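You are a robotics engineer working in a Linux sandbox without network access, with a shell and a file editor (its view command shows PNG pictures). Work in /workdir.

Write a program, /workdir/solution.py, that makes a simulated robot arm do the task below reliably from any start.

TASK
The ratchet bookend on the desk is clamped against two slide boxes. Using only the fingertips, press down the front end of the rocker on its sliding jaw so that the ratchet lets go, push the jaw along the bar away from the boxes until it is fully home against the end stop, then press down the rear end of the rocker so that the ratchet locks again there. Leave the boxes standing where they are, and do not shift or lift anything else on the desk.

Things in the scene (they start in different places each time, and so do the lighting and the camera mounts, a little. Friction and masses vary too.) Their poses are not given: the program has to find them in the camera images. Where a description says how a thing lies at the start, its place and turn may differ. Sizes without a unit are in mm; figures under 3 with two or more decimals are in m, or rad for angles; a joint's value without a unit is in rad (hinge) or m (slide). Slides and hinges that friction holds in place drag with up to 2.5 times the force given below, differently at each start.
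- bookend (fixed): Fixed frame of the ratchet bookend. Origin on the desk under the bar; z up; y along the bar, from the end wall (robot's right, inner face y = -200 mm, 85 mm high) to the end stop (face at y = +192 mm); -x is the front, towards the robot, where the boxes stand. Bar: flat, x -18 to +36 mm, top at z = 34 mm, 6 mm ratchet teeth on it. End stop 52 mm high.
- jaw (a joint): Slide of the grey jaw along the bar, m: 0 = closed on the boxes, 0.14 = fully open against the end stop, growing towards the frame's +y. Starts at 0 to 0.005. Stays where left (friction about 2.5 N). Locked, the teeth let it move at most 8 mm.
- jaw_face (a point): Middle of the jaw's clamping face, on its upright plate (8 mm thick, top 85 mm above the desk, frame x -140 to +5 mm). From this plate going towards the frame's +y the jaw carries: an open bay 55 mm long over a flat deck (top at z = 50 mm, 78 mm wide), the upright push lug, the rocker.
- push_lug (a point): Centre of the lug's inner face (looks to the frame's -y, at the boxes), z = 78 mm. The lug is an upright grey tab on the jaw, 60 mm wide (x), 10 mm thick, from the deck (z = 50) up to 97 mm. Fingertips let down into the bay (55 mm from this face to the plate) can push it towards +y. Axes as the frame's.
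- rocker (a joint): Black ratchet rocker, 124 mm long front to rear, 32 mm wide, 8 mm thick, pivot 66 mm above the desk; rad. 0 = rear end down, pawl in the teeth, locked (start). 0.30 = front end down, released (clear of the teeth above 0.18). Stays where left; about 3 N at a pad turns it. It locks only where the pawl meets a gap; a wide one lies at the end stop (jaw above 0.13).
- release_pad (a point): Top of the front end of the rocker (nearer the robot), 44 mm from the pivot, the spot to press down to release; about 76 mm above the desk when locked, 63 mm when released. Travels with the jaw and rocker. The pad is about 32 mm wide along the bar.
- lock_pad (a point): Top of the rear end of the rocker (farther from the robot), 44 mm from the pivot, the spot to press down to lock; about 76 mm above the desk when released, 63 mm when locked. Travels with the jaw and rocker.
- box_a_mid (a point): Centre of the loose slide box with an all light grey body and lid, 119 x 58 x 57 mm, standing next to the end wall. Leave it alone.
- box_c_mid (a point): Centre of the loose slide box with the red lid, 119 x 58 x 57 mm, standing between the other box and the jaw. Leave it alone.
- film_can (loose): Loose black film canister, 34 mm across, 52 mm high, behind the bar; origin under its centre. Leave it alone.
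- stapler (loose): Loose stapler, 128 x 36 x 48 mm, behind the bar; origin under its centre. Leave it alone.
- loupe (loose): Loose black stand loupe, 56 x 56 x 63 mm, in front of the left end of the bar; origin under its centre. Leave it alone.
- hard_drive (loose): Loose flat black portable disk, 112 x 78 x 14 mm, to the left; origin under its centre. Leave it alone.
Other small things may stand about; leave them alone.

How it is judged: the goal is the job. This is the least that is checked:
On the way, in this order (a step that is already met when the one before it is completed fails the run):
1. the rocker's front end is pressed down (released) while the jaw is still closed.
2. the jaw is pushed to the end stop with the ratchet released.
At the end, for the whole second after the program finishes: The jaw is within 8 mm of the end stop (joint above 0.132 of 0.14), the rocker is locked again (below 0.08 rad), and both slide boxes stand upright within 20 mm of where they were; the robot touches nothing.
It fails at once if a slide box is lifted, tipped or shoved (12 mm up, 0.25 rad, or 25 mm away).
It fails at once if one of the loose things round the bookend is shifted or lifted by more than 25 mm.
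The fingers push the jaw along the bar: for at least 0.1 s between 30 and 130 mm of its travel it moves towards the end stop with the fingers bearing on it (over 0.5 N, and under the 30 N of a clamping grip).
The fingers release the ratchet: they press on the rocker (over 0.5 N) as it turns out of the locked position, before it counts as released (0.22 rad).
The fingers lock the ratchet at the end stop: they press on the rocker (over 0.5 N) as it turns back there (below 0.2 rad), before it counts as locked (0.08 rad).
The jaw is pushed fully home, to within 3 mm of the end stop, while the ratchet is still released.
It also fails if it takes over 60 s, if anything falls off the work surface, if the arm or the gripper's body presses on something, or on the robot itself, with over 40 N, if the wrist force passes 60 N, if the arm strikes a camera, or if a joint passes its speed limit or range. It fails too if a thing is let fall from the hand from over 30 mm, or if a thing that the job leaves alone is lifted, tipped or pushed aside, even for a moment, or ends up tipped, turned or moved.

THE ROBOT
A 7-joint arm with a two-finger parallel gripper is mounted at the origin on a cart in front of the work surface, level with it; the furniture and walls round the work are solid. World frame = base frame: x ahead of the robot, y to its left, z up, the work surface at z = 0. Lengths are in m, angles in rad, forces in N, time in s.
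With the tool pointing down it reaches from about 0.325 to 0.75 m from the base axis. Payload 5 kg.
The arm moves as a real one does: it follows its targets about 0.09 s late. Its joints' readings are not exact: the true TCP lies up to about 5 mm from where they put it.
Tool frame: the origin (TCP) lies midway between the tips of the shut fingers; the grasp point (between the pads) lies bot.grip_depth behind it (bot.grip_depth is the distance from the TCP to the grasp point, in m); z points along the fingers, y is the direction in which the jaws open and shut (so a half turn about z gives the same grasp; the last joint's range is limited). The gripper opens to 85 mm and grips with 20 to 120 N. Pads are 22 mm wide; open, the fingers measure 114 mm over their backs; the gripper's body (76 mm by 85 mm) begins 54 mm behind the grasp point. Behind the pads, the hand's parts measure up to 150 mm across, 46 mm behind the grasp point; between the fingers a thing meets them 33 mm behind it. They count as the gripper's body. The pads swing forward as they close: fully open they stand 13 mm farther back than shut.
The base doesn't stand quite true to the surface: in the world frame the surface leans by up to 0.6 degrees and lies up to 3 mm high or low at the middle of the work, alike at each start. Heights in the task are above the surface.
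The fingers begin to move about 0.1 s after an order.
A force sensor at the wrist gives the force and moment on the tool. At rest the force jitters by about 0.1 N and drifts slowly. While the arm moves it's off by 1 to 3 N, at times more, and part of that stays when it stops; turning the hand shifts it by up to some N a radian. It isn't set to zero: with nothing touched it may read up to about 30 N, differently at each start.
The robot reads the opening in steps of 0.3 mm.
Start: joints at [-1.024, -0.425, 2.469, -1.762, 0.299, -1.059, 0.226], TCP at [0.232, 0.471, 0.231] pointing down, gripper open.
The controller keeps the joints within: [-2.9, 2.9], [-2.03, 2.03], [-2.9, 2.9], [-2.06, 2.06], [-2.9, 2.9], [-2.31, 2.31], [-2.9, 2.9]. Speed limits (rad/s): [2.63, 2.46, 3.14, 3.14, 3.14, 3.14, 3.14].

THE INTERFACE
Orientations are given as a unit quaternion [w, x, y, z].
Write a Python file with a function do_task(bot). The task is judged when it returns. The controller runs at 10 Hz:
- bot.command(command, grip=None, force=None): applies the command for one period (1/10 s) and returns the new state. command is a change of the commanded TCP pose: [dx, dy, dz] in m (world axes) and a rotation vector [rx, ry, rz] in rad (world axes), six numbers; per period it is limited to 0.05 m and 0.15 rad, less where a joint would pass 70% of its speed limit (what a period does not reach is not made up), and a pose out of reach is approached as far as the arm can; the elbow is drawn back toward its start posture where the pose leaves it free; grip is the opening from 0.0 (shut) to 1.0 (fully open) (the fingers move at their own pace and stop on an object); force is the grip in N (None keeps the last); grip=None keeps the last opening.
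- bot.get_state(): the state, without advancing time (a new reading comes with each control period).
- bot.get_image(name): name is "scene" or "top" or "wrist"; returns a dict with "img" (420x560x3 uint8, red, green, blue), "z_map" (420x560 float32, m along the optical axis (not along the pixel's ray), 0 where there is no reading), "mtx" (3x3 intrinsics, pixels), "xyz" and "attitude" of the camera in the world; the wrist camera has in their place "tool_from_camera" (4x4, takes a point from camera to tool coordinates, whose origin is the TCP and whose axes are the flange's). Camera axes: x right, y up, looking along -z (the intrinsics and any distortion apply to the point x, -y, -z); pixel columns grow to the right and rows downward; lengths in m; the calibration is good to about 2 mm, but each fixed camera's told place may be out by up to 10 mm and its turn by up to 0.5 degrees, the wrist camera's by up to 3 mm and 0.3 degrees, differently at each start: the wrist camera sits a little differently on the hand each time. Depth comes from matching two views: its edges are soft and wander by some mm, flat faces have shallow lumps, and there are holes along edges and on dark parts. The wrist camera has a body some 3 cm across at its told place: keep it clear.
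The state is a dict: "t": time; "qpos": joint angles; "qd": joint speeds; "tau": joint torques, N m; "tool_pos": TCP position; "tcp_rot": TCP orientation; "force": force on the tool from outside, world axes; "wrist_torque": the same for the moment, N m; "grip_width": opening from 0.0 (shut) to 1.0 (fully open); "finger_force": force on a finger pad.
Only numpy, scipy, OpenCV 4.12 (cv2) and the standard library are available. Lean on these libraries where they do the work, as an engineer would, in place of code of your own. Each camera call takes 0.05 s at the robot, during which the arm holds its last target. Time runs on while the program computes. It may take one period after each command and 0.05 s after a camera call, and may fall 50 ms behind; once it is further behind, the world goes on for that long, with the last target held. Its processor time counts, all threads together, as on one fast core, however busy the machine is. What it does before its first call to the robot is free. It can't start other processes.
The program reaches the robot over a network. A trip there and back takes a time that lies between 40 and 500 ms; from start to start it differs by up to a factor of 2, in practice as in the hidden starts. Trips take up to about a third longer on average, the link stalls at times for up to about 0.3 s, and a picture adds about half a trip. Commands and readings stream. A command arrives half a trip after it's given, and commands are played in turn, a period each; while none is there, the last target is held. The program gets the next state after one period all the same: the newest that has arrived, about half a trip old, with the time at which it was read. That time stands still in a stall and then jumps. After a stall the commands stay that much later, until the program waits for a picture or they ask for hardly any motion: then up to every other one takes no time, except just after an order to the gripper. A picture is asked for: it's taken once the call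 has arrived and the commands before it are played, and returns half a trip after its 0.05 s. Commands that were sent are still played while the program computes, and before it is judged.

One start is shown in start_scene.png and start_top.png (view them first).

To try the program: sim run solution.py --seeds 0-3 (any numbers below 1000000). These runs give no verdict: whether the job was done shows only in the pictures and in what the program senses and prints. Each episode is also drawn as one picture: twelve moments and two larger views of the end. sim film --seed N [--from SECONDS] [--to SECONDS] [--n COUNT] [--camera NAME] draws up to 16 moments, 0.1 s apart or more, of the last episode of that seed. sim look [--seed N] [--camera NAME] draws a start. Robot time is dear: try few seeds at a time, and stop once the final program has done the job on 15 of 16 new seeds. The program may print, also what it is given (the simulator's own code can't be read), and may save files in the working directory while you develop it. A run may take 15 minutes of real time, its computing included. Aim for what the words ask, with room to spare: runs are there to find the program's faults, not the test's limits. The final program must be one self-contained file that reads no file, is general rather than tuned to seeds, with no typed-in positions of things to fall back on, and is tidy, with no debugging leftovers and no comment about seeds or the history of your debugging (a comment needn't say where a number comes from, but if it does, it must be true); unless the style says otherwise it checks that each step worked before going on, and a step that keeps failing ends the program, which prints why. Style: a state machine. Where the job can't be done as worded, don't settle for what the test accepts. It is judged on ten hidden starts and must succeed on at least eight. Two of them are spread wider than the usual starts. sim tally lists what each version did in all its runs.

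View /workdir/start_scene.png

View /workdir/start_top.png

```bash
cd /workdir; ls -la; sim --help; sim run --help; sim look --help; sim film --help; nproc; python3 -c "import matplotlib; print('mpl')"
```

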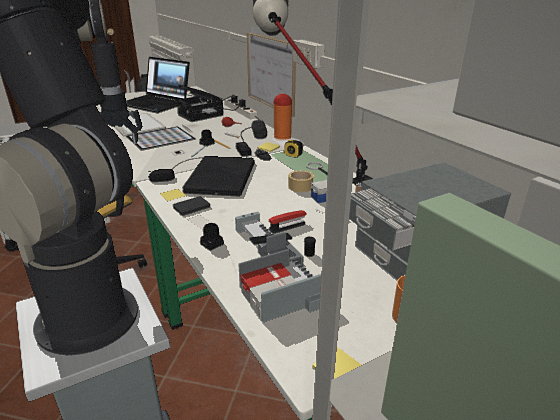

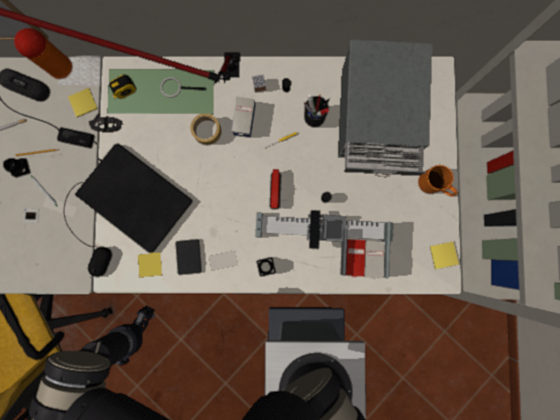

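```text
total 700
drwxr-xr-x  3 agent agent   4096 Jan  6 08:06 .
drwxr-xr-x 23 root  root    4096 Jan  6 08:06 ..
drwxr-xr-x  2 agent agent   4096 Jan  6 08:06 pics
-rw-r--r--  1 agent agent 415825 Jan  1  1970 start_scene.png
-rw-r--r--  1 agent agent 285644 Jan  1  1970 start_top.png
usage: sim [-h] {run,look,film,tally} ...

positional arguments:
  {run,look,film,tally}

options:
  -h, --help            show this help message and exit
usage: sim run [-h] [--seeds SEEDS] [--film] program

positional arguments:
  program

options:
  -h, --help     show this help message and exit
  --seeds SEEDS
  --film
usage: sim look [-h] [--seed SEED] [--camera CAMERA]

options:
  -h, --help       show this help message and exit
  --seed SEED
  --camera CAMERA
usage: sim film [-h] [--seed SEED] [--from START] [--to STOP] [--n N]
                [--camera CAMERA]

options:
  -h, --help       show this help message and exit
  --seed SEED
  --from START
  --to STOP
  --n N
  --camera CAMERA
4
Traceback (most recent call last):
  File "<string>", line 1, in <module>
    import matplotlib; print('mpl')
    ^^^^^^^^^^^^^^^^^
ModuleNotFoundError: No module named 'matplotlib'
```

```bash
cd /workdir; mkdir -p d; cat > cap.py <<'E'
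import numpy as np, pickle, time
def do_task(bot):
    s=bot.get_state(); print(s, bot.grip_depth, [a for a in dir(bot) if a[0]!='_'])
    o={'s':s}
    for n in ('top','scene','wrist'):
        o[n]=bot.get_image(n); print(n,bot.get_state()['t'],{k:v for k,v in o[n].items() if k not in('img','z_map')})
    pickle.dump(o,open('d/cap_%d.pkl'%int(time.time()*1000),'wb'))
E
sim run cap.py --seeds 0-3; ls d pics
```

```text
seed 0: ran (1.78 s)
  peaks (forces smoothed over 0.04 s; joint_speed as a share of its limit): {'wrist_N': 0.04, 'joint_speed': 0.0}
  printed:
    {'t': 0.0, 'qpos': array([-1.024417  , -0.42533371,  2.46958189, -1.76233693,  0.29894757,
           -1.05874291,  0.22583509]), 'qd': array([-0.00166097, -0.00074423, -0.0014959 ,  0.00015138,  0.00094911,
            0.00289454,  0.00027732]), 'tau': array([ 5.12922798e-01,  5.45993274e+01, -1.12220049e+01,  2.71920057e+01,
           -1.44995793e+00,  1.58472813e-02,  2.29993914e-02]), 'tool_pos': array([0.23151543, 0.47106343, 0.2311321 ]), 'tcp_rot': array([ 2.60456598e-04,  8.48836379e-01,  5.28655581e-01, -1.00442186e-04]), 'force': array([  5.97069234,  11.65360479, -19.53113792]), 'wrist_torque': array([ 0.26921682, -0.34526816, -0.12572233]), 'finger_force': 0.0, 'grip_width': 0.9996955503512881} 0.0187 ['PlanningError', 'command', 'get_image', 'get_state', 'grip_depth']
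    top 0.125 {'mtx': array([[426.64748595,   0.        , 284.25790942],
           [  0.        , 426.64748595, 213.30242928],
           [  0.        ,   0.        ,   1.        ]]), 'xyz': array([0.46621278, 0.12350582, 1.38524753]), 'attitude': array([ 0.70666296,  0.02313772, -0.02961548, -0.70655151])}
    scene 0.2667 {'mtx': array([[446.17290362,   0.        , 267.64096146],
           [  0.        , 446.17290362, 220.33902664],
           [  0.        ,   0.        ,   1.        ]]), 'xyz': array([ 0.00222027, -0.94356183,  0.7265174 ]), 'attitude': array([ 0.83526386,  0.49220857, -0.11386718, -0.21702367])}
    wrist 0.45 {'mtx': array([[337.072654  ,   0.        , 275.40111732],
           [  0.        , 337.072654  , 201.68671657],
           [  0.        ,   0.        ,   1.        ]]), 'tool_from_camera': array([[ 1.70687218e-04,  9.45435845e-01,  3.25808278e-01,
             8.55921639e-02],
           [ 9.99999976e-01, -1.15926216e-04, -1.87491901e-04,
            -1.56919257e-03],
           [-1.39491843e-04,  3.25808302e-01, -9.45435842e-01,
            -1.44910904e-01],
           [ 0.00000000e+00,  0.00000000e+00,  0.00000000e+00,
             1.00000000e+00]])}
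seed 1: ran (1.7 s)
  peaks (forces smoothed over 0.04 s; joint_speed as a share of its limit): {'wrist_N': 0.04, 'joint_speed': 0.0}
  printed:
    {'t': 0.0, 'qpos': array([-1.02439444, -0.42531304,  2.46955043, -1.76235939,  0.29895394,
           -1.05868324,  0.22579049]), 'qd': array([-1.40628770e-03, -9.74248306e-05,  1.82691928e-03,  1.65806893e-03,
            1.16772710e-03,  1.57253818e-03,  7.76290049e-04]), 'tau': array([ 5.16276208e-01,  5.46242800e+01, -1.12100093e+01,  2.72217089e+01,
           -1.42773052e+00,  2.54308096e-02,  2.26087015e-02]), 'tool_pos': array([0.23152035, 0.4710774 , 0.23113571]), 'tcp_rot': array([ 2.35885471e-04,  8.48828559e-01,  5.28668152e-01, -8.11197252e-05]), 'force': array([  1.78457346, -10.98285692,  -5.03294511]), 'wrist_torque': array([-0.11431963,  0.03909123, -0.14300449]), 'finger_force': 0.0, 'grip_width': 0.9996955503512881} 0.0187 ['PlanningError', 'command', 'get_image', 'get_state', 'grip_depth']
    top 0.1083 {'mtx': array([[426.64748595,   0.        , 284.25790942],
           [  0.        , 426.64748595, 213.30242928],
           [  0.        ,   0.        ,   1.        ]]), 'xyz': array([0.46107595, 0.11426476, 1.37763769]), 'attitude': array([-0.70015376, -0.01384142,  0.02185096,  0.71352341])}
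    scene 0.2417 {'mtx': array([[446.17290362,   0.        , 267.64096146],
           [  0.        , 446.17290362, 220.33902664],
           [  0.        ,   0.        ,   1.        ]]), 'xyz': array([ 0.02012718, -0.92401809,  0.72528089]), 'attitude': array([ 0.83744493,  0.48962404, -0.12482446, -0.20826221])}
    wrist 0.3667 {'mtx': array([[337.072654  ,   0.        , 275.40111732],
           [  0.        , 337.072654  , 201.68671657],
           [  0.        ,   0.        ,   1.        ]]), 'tool_from_camera': array([[ 1.70687218e-04,  9.45435845e-01,  3.25808278e-01,
             8.55913638e-02],
           [ 9.99999976e-01, -1.15926216e-04, -1.87491901e-04,
            -1.56192669e-03],
           [-1.39491843e-04,  3.25808302e-01, -9.45435842e-01,
            -1.44910242e-01],
           [ 0.00000000e+00,  0.00000000e+00,  0.00000000e+00,
             1.00000000e+00]])}
seed 2: ran (1.76 s)
  peaks (forces smoothed over 0.04 s; joint_speed as a share of its limit): {'wrist_N': 0.04, 'joint_speed': 0.0}
  printed:
    {'t': 0.0, 'qpos': array([-1.02436407, -0.42531227,  2.46956494, -1.76233904,  0.29892939,
           -1.05866513,  0.22580553]), 'qd': array([ 0.00116635,  0.00059747,  0.00099022, -0.00111832,  0.00095273,
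            0.00068388,  0.00023792]), 'tau': array([ 5.12472645e-01,  5.46013764e+01, -1.12473028e+01,  2.71917335e+01,
           -1.44312191e+00,  1.75407755e-02, -3.99073915e-03]), 'tool_pos': array([0.23150879, 0.47110277, 0.23114098]), 'tcp_rot': array([ 2.28765332e-04,  8.48816451e-01,  5.28687598e-01, -6.42849762e-05]), 'force': array([ -0.44482244,  -4.2894573 , -16.72733261]), 'wrist_torque': array([ 0.16938143,  0.21973453, -0.06221876]), 'finger_force': 0.0, 'grip_width': 0.9996955503512881} 0.0187 ['PlanningError', 'command', 'get_image', 'get_state', 'grip_depth']
    top 0.1167 {'mtx': array([[426.64748595,   0.        , 284.25790942],
           [  0.        , 426.64748595, 213.30242928],
           [  0.        ,   0.        ,   1.        ]]), 'xyz': array([0.45070572, 0.10509113, 1.41100337]), 'attitude': array([-0.69595786, -0.02515244,  0.02720734,  0.71712605])}
    scene 0.275 {'mtx': array([[446.17290362,   0.        , 267.64096146],
           [  0.        , 446.17290362, 220.33902664],
           [  0.        ,   0.        ,   1.        ]]), 'xyz': array([-0.00374699, -0.94060248,  0.73109387]), 'attitude': array([ 0.83992581,  0.48713397, -0.12474501, -0.20411713])}
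    wrist 0.425 {'mtx': array([[337.072654  ,   0.        , 275.40111732],
           [  0.        , 337.072654  , 201.68671657],
           [  0.        ,   0.        ,   1.        ]]), 'tool_from_camera': array([[ 1.70687218e-04,  9.45435845e-01,  3.25808278e-01,
             8.55958214e-02],
           [ 9.99999976e-01, -1.15926216e-04, -1.87491901e-04,
            -1.55782421e-03],
           [-1.39491843e-04,  3.25808302e-01, -9.45435842e-01,
            -1.44906985e-01],
           [ 0.00000000e+00,  0.00000000e+00,  0.00000000e+00,
             1.00000000e+00]])}
seed 3: ran (1.75 s)
  peaks (forces smoothed over 0.04 s; joint_speed as a share of its limit): {'wrist_N': 0.04, 'joint_speed': 0.0}
  printed:
    {'t': 0.0, 'qpos': array([-1.02438595, -0.42531633,  2.4695424 , -1.7623416 ,  0.29898431,
           -1.05869512,  0.22581264]), 'qd': array([ 2.57240689e-04,  9.41198420e-04, -3.97212287e-04, -7.12816592e-04,
            1.08940586e-04, -8.09165018e-04,  1.08009074e-05]), 'tau': array([ 5.37805990e-01,  5.46120320e+01, -1.12342754e+01,  2.71689455e+01,
           -1.44377064e+00,  3.20238631e-02,  2.78164059e-02]), 'tool_pos': array([0.23150862, 0.47108503, 0.23113891]), 'tcp_rot': array([ 2.25453886e-04,  8.48836832e-01,  5.28654872e-01, -8.79085701e-05]), 'force': array([ 5.46199564, -0.09498769,  0.3674463 ]), 'wrist_torque': array([-0.00125677, -0.07500761, -0.04138828]), 'finger_force': 0.0, 'grip_width': 0.9996955503512881} 0.0187 ['PlanningError', 'command', 'get_image', 'get_state', 'grip_depth']
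    top 0.1167 {'mtx': array([[426.64748595,   0.        , 284.25790942],
           [  0.        , 426.64748595, 213.30242928],
           [  0.        ,   0.        ,   1.        ]]), 'xyz': array([0.46551687, 0.1048674 , 1.40514401]), 'attitude': array([-0.70249012, -0.01798186,  0.0231046 ,  0.71109104])}
    scene 0.2583 {'mtx': array([[446.17290362,   0.        , 267.64096146],
           [  0.        , 446.17290362, 220.33902664],
           [  0.        ,   0.        ,   1.        ]]), 'xyz': array([ 0.00708734, -0.92798716,  0.73559613]), 'attitude': array([ 0.8428924 ,  0.48741926, -0.12812632, -0.18851662])}
    wrist 0.4167 {'mtx': array([[337.072654  ,   0.        , 275.40111732],
           [  0.        , 337.072654  , 201.68671657],
           [  0.        ,   0.        ,   1.        ]]), 'tool_from_camera': array([[ 1.70687218e-04,  9.45435845e-01,  3.25808278e-01,
             8.55915995e-02],
           [ 9.99999976e-01, -1.15926216e-04, -1.87491901e-04,
            -1.56622798e-03],
           [-1.39491843e-04,  3.25808302e-01, -9.45435842e-01,
            -1.44910776e-01],
           [ 0.00000000e+00,  0.00000000e+00,  0.00000000e+00,
             1.00000000e+00]])}
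4 run
d:
cap_1799222827368.pkl
cap_1799222827373.pkl
cap_1799222827439.pkl
cap_1799222827483.pkl

pics:
```

```bash
cd /workdir; cat > v.py <<'E'
import numpy as np, pickle, glob, cv2
from scipy.spatial.transform import Rotation as R
def rot(q): return R.from_quat([q[1],q[2],q[3],q[0]]).as_matrix()
def cloud(im,T):
    z=im['z_map'];K=im['mtx'];v,u=np.indices(z.shape)
    P=np.stack([(u-K[0,2])/K[0,0]*z,-(v-K[1,2])/K[1,1]*z,-z],-1)
    return P@T[:3,:3].T+T[:3,3]
def TT(p,q):
    T=np.eye(4);T[:3,:3]=rot(q);T[:3,3]=p;return T
if __name__=='__main__':
  rows=[]
  for f in sorted(glob.glob('d/cap_*')):
    o=pickle.load(open(f,'rb'));im=o['top'];P=cloud(im,TT(im['xyz'],im['attitude']))
    h=cv2.applyColorMap(np.clip(P[...,2]/.11*255,0,255).astype('u1'),cv2.COLORMAP_TURBO);h[im['z_map']==0]=255
    c=(slice(160,300),slice(220,430))
    rows.append(np.hstack([cv2.resize(a[c],None,fx=3.5,fy=3.5,interpolation=cv2.INTER_NEAREST) for a in (im['img'][...,::-1],h)]))
    print(P[230,315],P[258,355])
  cv2.imwrite('pics/a.png',np.vstack(rows))
  cv2.imwrite('pics/b.png',np.hstack([o['wrist']['img'][...,::-1],cv2.resize(o['scene']['img'][190:330,180:367,::-1],(560,420),interpolation=cv2.INTER_CUBIC)]))
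E
python3 v.py
```

View /workdir/pics/a.png

View /workdir/pics/b.png

```text
[ 0.47486374 -0.00162093 -0.01654651] [ 0.38107377 -0.13032247 -0.01808773]
[ 0.49084788 -0.00608516  0.00369559] [ 0.39737551 -0.13650206 -0.00159344]
[0.49574029 0.00220375 0.0367237 ] [ 0.40100769 -0.12841762  0.00298672]
[ 0.51551443  0.01074478 -0.00230375] [ 0.42473899 -0.11882211 -0.00425866]
```

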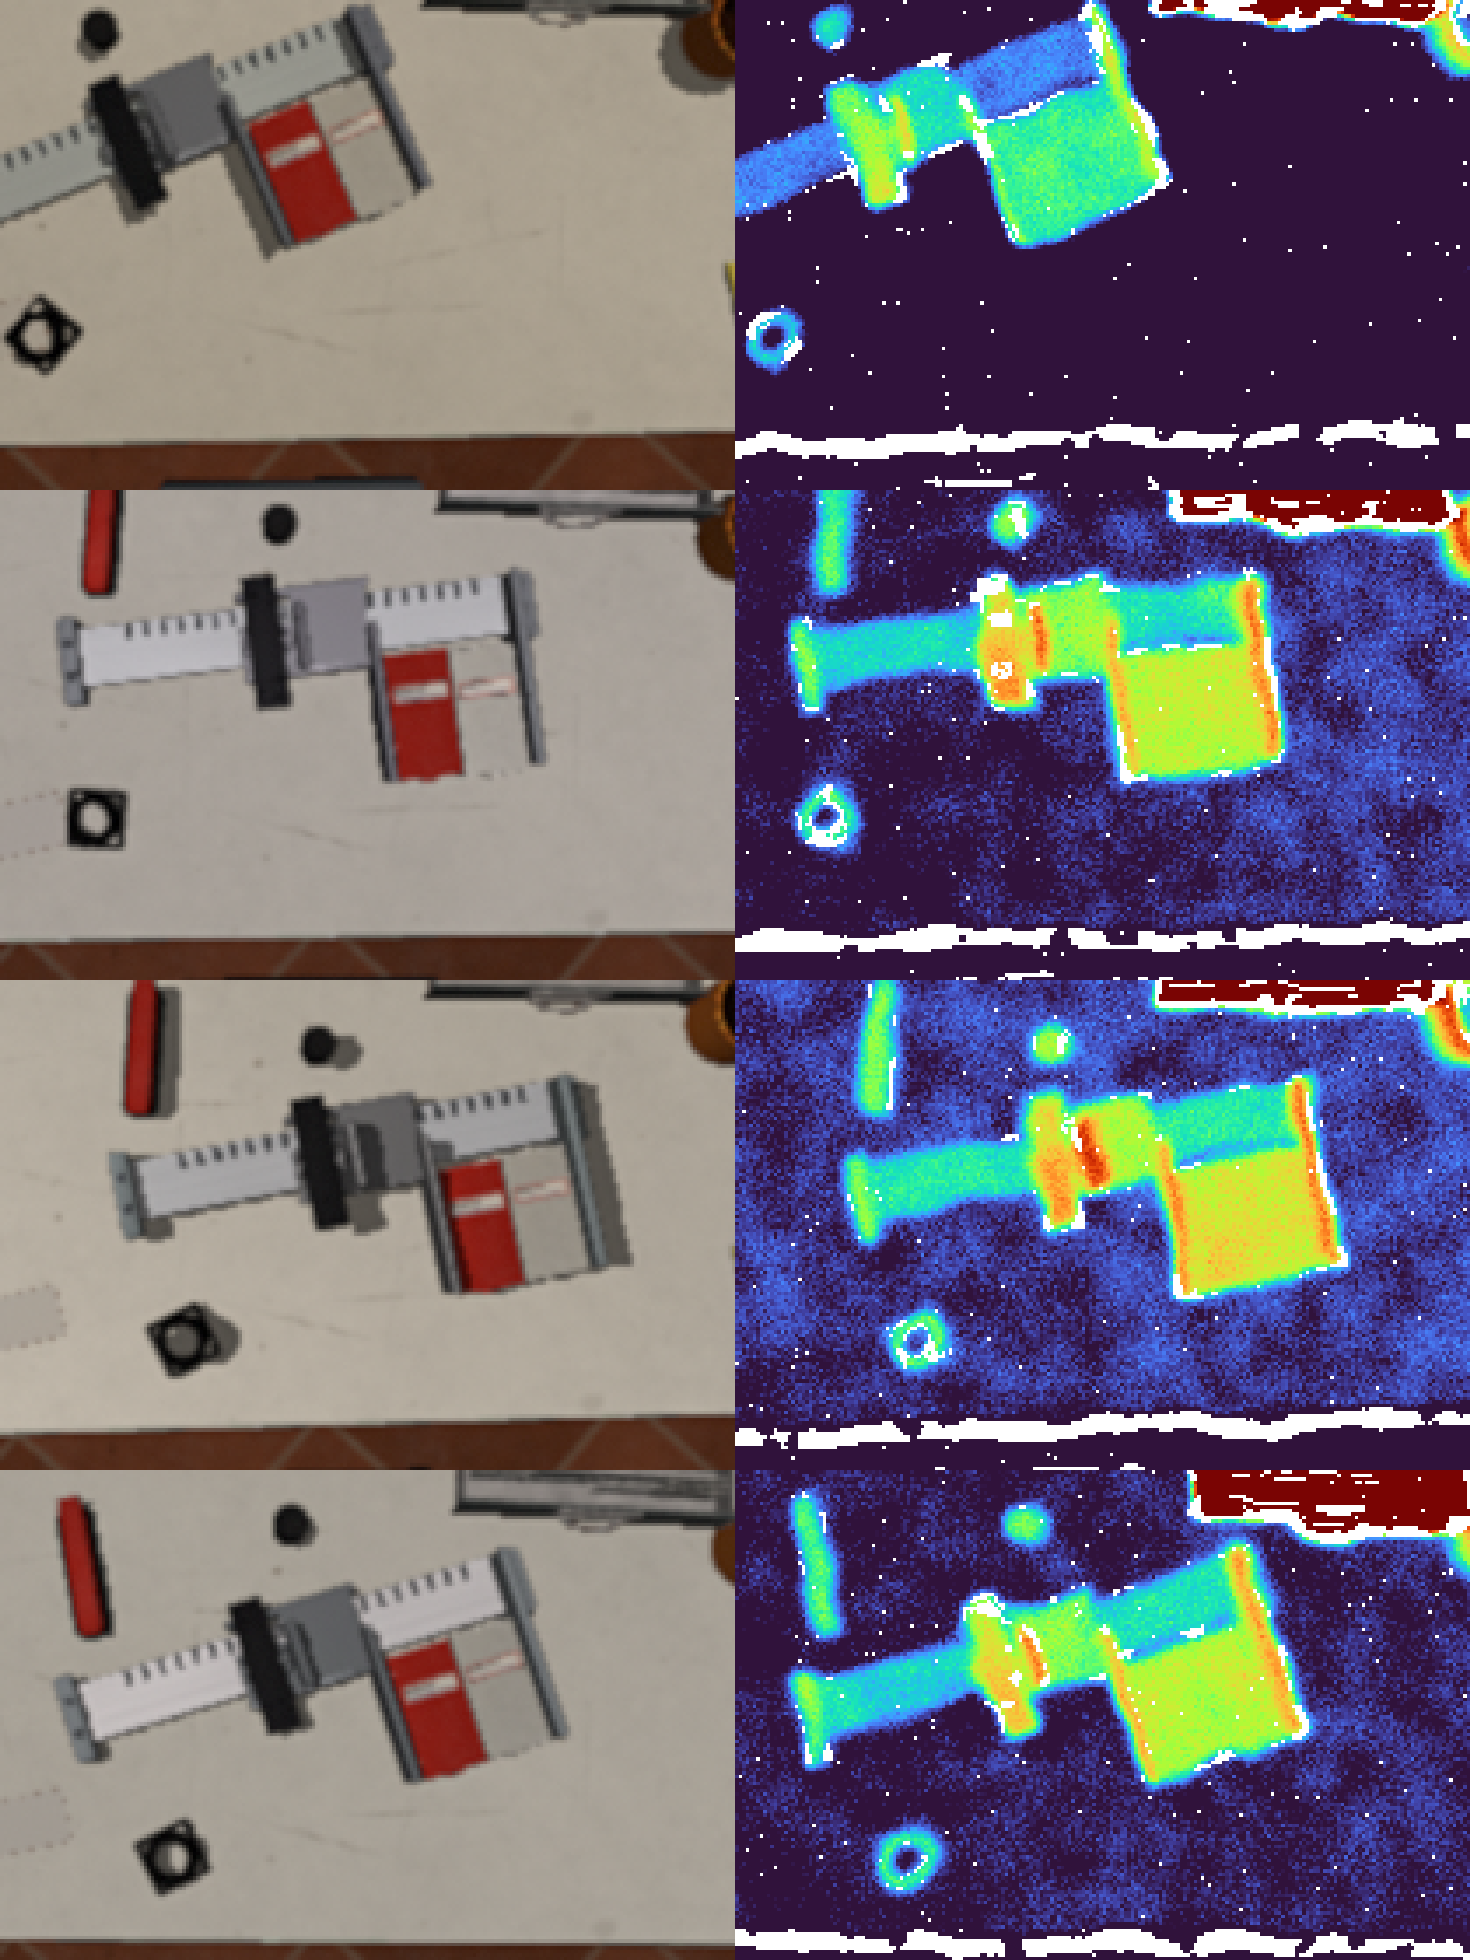

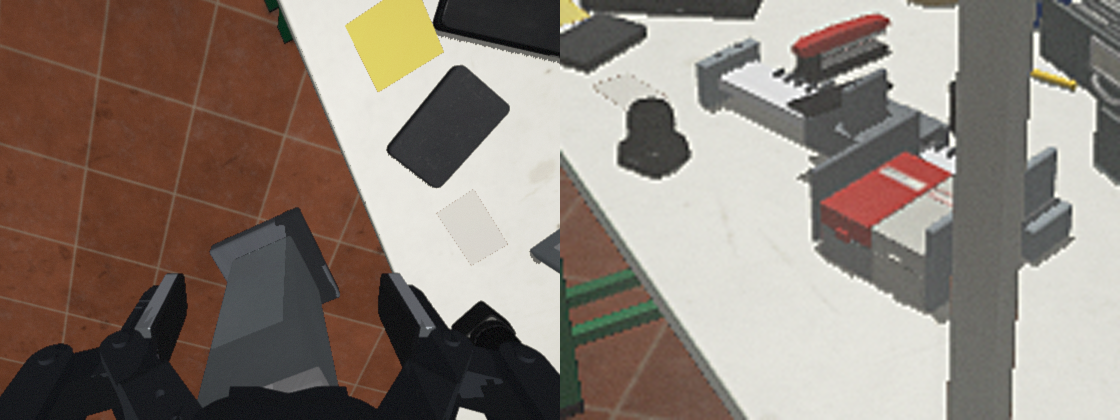

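```bash
cd /workdir; cat > cap2.py <<'E'
import numpy as np, pickle, time, cv2
from scipy.spatial.transform import Rotation as R
def rot(q): return R.from_quat([q[1],q[2],q[3],q[0]])
def cloud(im,T):
    z=im['z_map'];K=im['mtx'];v,u=np.indices(z.shape)
    P=np.stack([(u-K[0,2])/K[0,0]*z,-(v-K[1,2])/K[1,1]*z,-z],-1)
    return P@T[:3,:3].T+T[:3,3]
def TT(p,q):
    T=np.eye(4);T[:3,:3]=rot(q).as_matrix();T[:3,3]=p;return T
B=[(-18,36,-200,192,35),(-140,40,-210,-200,85),(-139,-20,-200,-84,57),(-140,5,-84,-76,85),(-30,48,-76,40,50),(-30,30,-21,-11,97),(-62,62,0,32,70),(-40,40,192,204,52)]
def model(x,y):
    h=np.zeros_like(x)
    for a,b,c,d,z in B: h=np.where((x>=a)&(x<=b)&(y>=c)&(y<=d),np.maximum(h,z),h)
    return h
def coarse(im):
    P=cloud(im,TT(im['xyz'],im['attitude']))[im['z_map']>0]*1000
    P=P[(P[:,0]>150)&(P[:,0]<950)&(abs(P[:,1])<550)]
    z0=np.median(P[abs(P[:,2])<40,2]);P[:,2]-=z0
    i=((P[:,0]-150)/5).astype(int);j=((P[:,1]+550)/5).astype(int)
    n=np.zeros((160,220));s=n.copy();np.add.at(n,(i,j),1);np.add.at(s,(i,j),np.clip(P[:,2],0,110))
    H=(cv2.GaussianBlur(s,(3,3),.6)/np.maximum(cv2.GaussianBlur(n,(3,3),.6),1e-3)).astype('f4')
    H=cv2.copyMakeBorder(H,20,20,0,0,cv2.BORDER_CONSTANT)
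    gx,gy=(np.indices((111,111))-55)*5.
    best=[]
    for a in np.radians(np.arange(-60,61,2)):
        t=model(gx*np.cos(a)+gy*np.sin(a),-gx*np.sin(a)+gy*np.cos(a)).astype('f4')
        m=cv2.dilate((t>0).astype('u1'),np.ones((9,9))).astype('f4')
        r=cv2.matchTemplate(H,cv2.GaussianBlur(t,(3,3),1),cv2.TM_SQDIFF,mask=m)/m.sum()
        k=np.unravel_index(r.argmin(),r.shape);best.append((r.min()**.5,(k[0]+55.5-20)*5+150,(k[1]+55.5)*5-550,a))
    return min(best)
def do_task(bot):
    s=bot.get_state(); top=bot.get_image('top'); e,x,y,a=coarse(top); print(e,x,y,a)
    o={'top':top,'c':(x,y,a),'v':[],'log':[]}
    cur=[s['tool_pos'].copy(),rot(s['tcp_rot'])]
    F=R.from_euler('z',a)
    def go(p,yaw,v=.25):
        p=F.apply(np.array(p)/1000)+[x/1000,y/1000,0]; r=R.from_euler('z',a+yaw)*R.from_euler('x',np.pi)
        d=p-cur[0];w=(r*cur[1].inv()).as_rotvec();n=int(max(np.linalg.norm(d)/v,np.linalg.norm(w)/.7)*15)+2
        u=np.diff((1-np.cos(np.linspace(0,np.pi,n+1)))/2)
        for k in u: o['log'].append(bot.command(np.r_[d*k,w*k],grip=0,force=40))
        cur[:]=p,r
        for k in range(8): s=bot.command(np.zeros(6));o['log'].append(s)
        im=bot.get_image('wrist');s=bot.get_state();o['v'].append((im,s));print(s['t'],(s['tool_pos']-p).round(4),s['qpos'].round(2),s['force'].round(1))
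    go((0,-30,240),np.pi/2);go((0,-30,140),np.pi/2);go((0,110,140),np.pi/2);go((0,0,180),0)
    pickle.dump(o,open('d/w_%d.pkl'%int(x),'wb'))
E
python3 -c "
from cap2 import *
import glob
for f in sorted(glob.glob('d/cap_*')):
    t=time.time();print(coarse(pickle.load(open(f,'rb'))['top']),time.time()-t)"; sim run cap2.py --seeds 0-1; ls d pics
```

```text
(np.float32(12.981754), np.float64(577.5), np.float64(162.5), np.float64(0.3490658503988659)) 0.22216367721557617
(np.float32(12.534367), np.float64(577.5), np.float64(37.5), np.float64(0.10471975511965978)) 0.2175612449645996
(np.float32(11.5226), np.float64(557.5), np.float64(-7.5), np.float64(0.13962634015954636)) 0.20307517051696777
(np.float32(14.205294), np.float64(567.5), np.float64(52.5), np.float64(0.2792526803190927)) 0.20138144493103027
seed 0: ran (14.28 s, 0.16 s of it while the program computed)
  peaks (forces smoothed over 0.04 s; joint_speed as a share of its limit): {'wrist_N': 0.85, 'joint_speed': 0.31}
  printed:
    14.205294 567.5 52.5 0.2792526803190927
    4.75 [0.0001 0.0001 0.0002] [-2.27 -0.54  2.59 -1.54  0.3  -1.16 -1.59] [  5.2  11.4 -19.3]
    6.5167 [0.0002 0.0001 0.0001] [-2.31 -0.67  2.65 -1.65  0.38 -0.92 -1.65] [  5.2  11.6 -19.6]
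    8.475 [ 0.     -0.0001  0.0001] [-2.02 -0.65  2.61 -1.71  0.4  -0.89 -1.42] [  5.2  11.5 -19.3]
    12.95 [0.     0.0003 0.0002] [-2.14 -0.68  2.42 -1.63  0.51 -1.03 -0.15] [  6.5  11.3 -19.6]
seed 1: ran (13.66 s, 0.17 s of it while the program computed)
  peaks (forces smoothed over 0.04 s; joint_speed as a share of its limit): {'wrist_N': 1.03, 'joint_speed': 0.3}
  printed:
    12.981754 577.5 162.5 0.3490658503988659
    4.325 [0.0001 0.0001 0.0002] [-2.15 -0.6   2.63 -1.42  0.3  -1.2  -1.47] [  2.  -10.3  -5.2]
    5.9583 [0.0001 0.     0.    ] [-2.18 -0.73  2.68 -1.53  0.37 -0.97 -1.53] [  2.1 -10.4  -5. ]
    7.9 [ 0.0001 -0.0001  0.0002] [-1.93 -0.73  2.65 -1.54  0.39 -0.97 -1.32] [  2.1 -10.5  -5. ]
    12.3333 [0.     0.0001 0.0002] [-2.03 -0.74  2.47 -1.51  0.5  -1.08 -0.02] [  1.5 -11.4  -5.1]
seed 0 drawn, picture: /workdir/pics/film_6_0.png
seed 1 drawn, picture: /workdir/pics/film_6_1.png
2 run
d:
cap_1799222827368.pkl
cap_1799222827373.pkl
cap_1799222827439.pkl
cap_1799222827483.pkl
w_567.pkl
w_577.pkl

pics:
a.png
b.png
film_6_0.png
film_6_1.png
```

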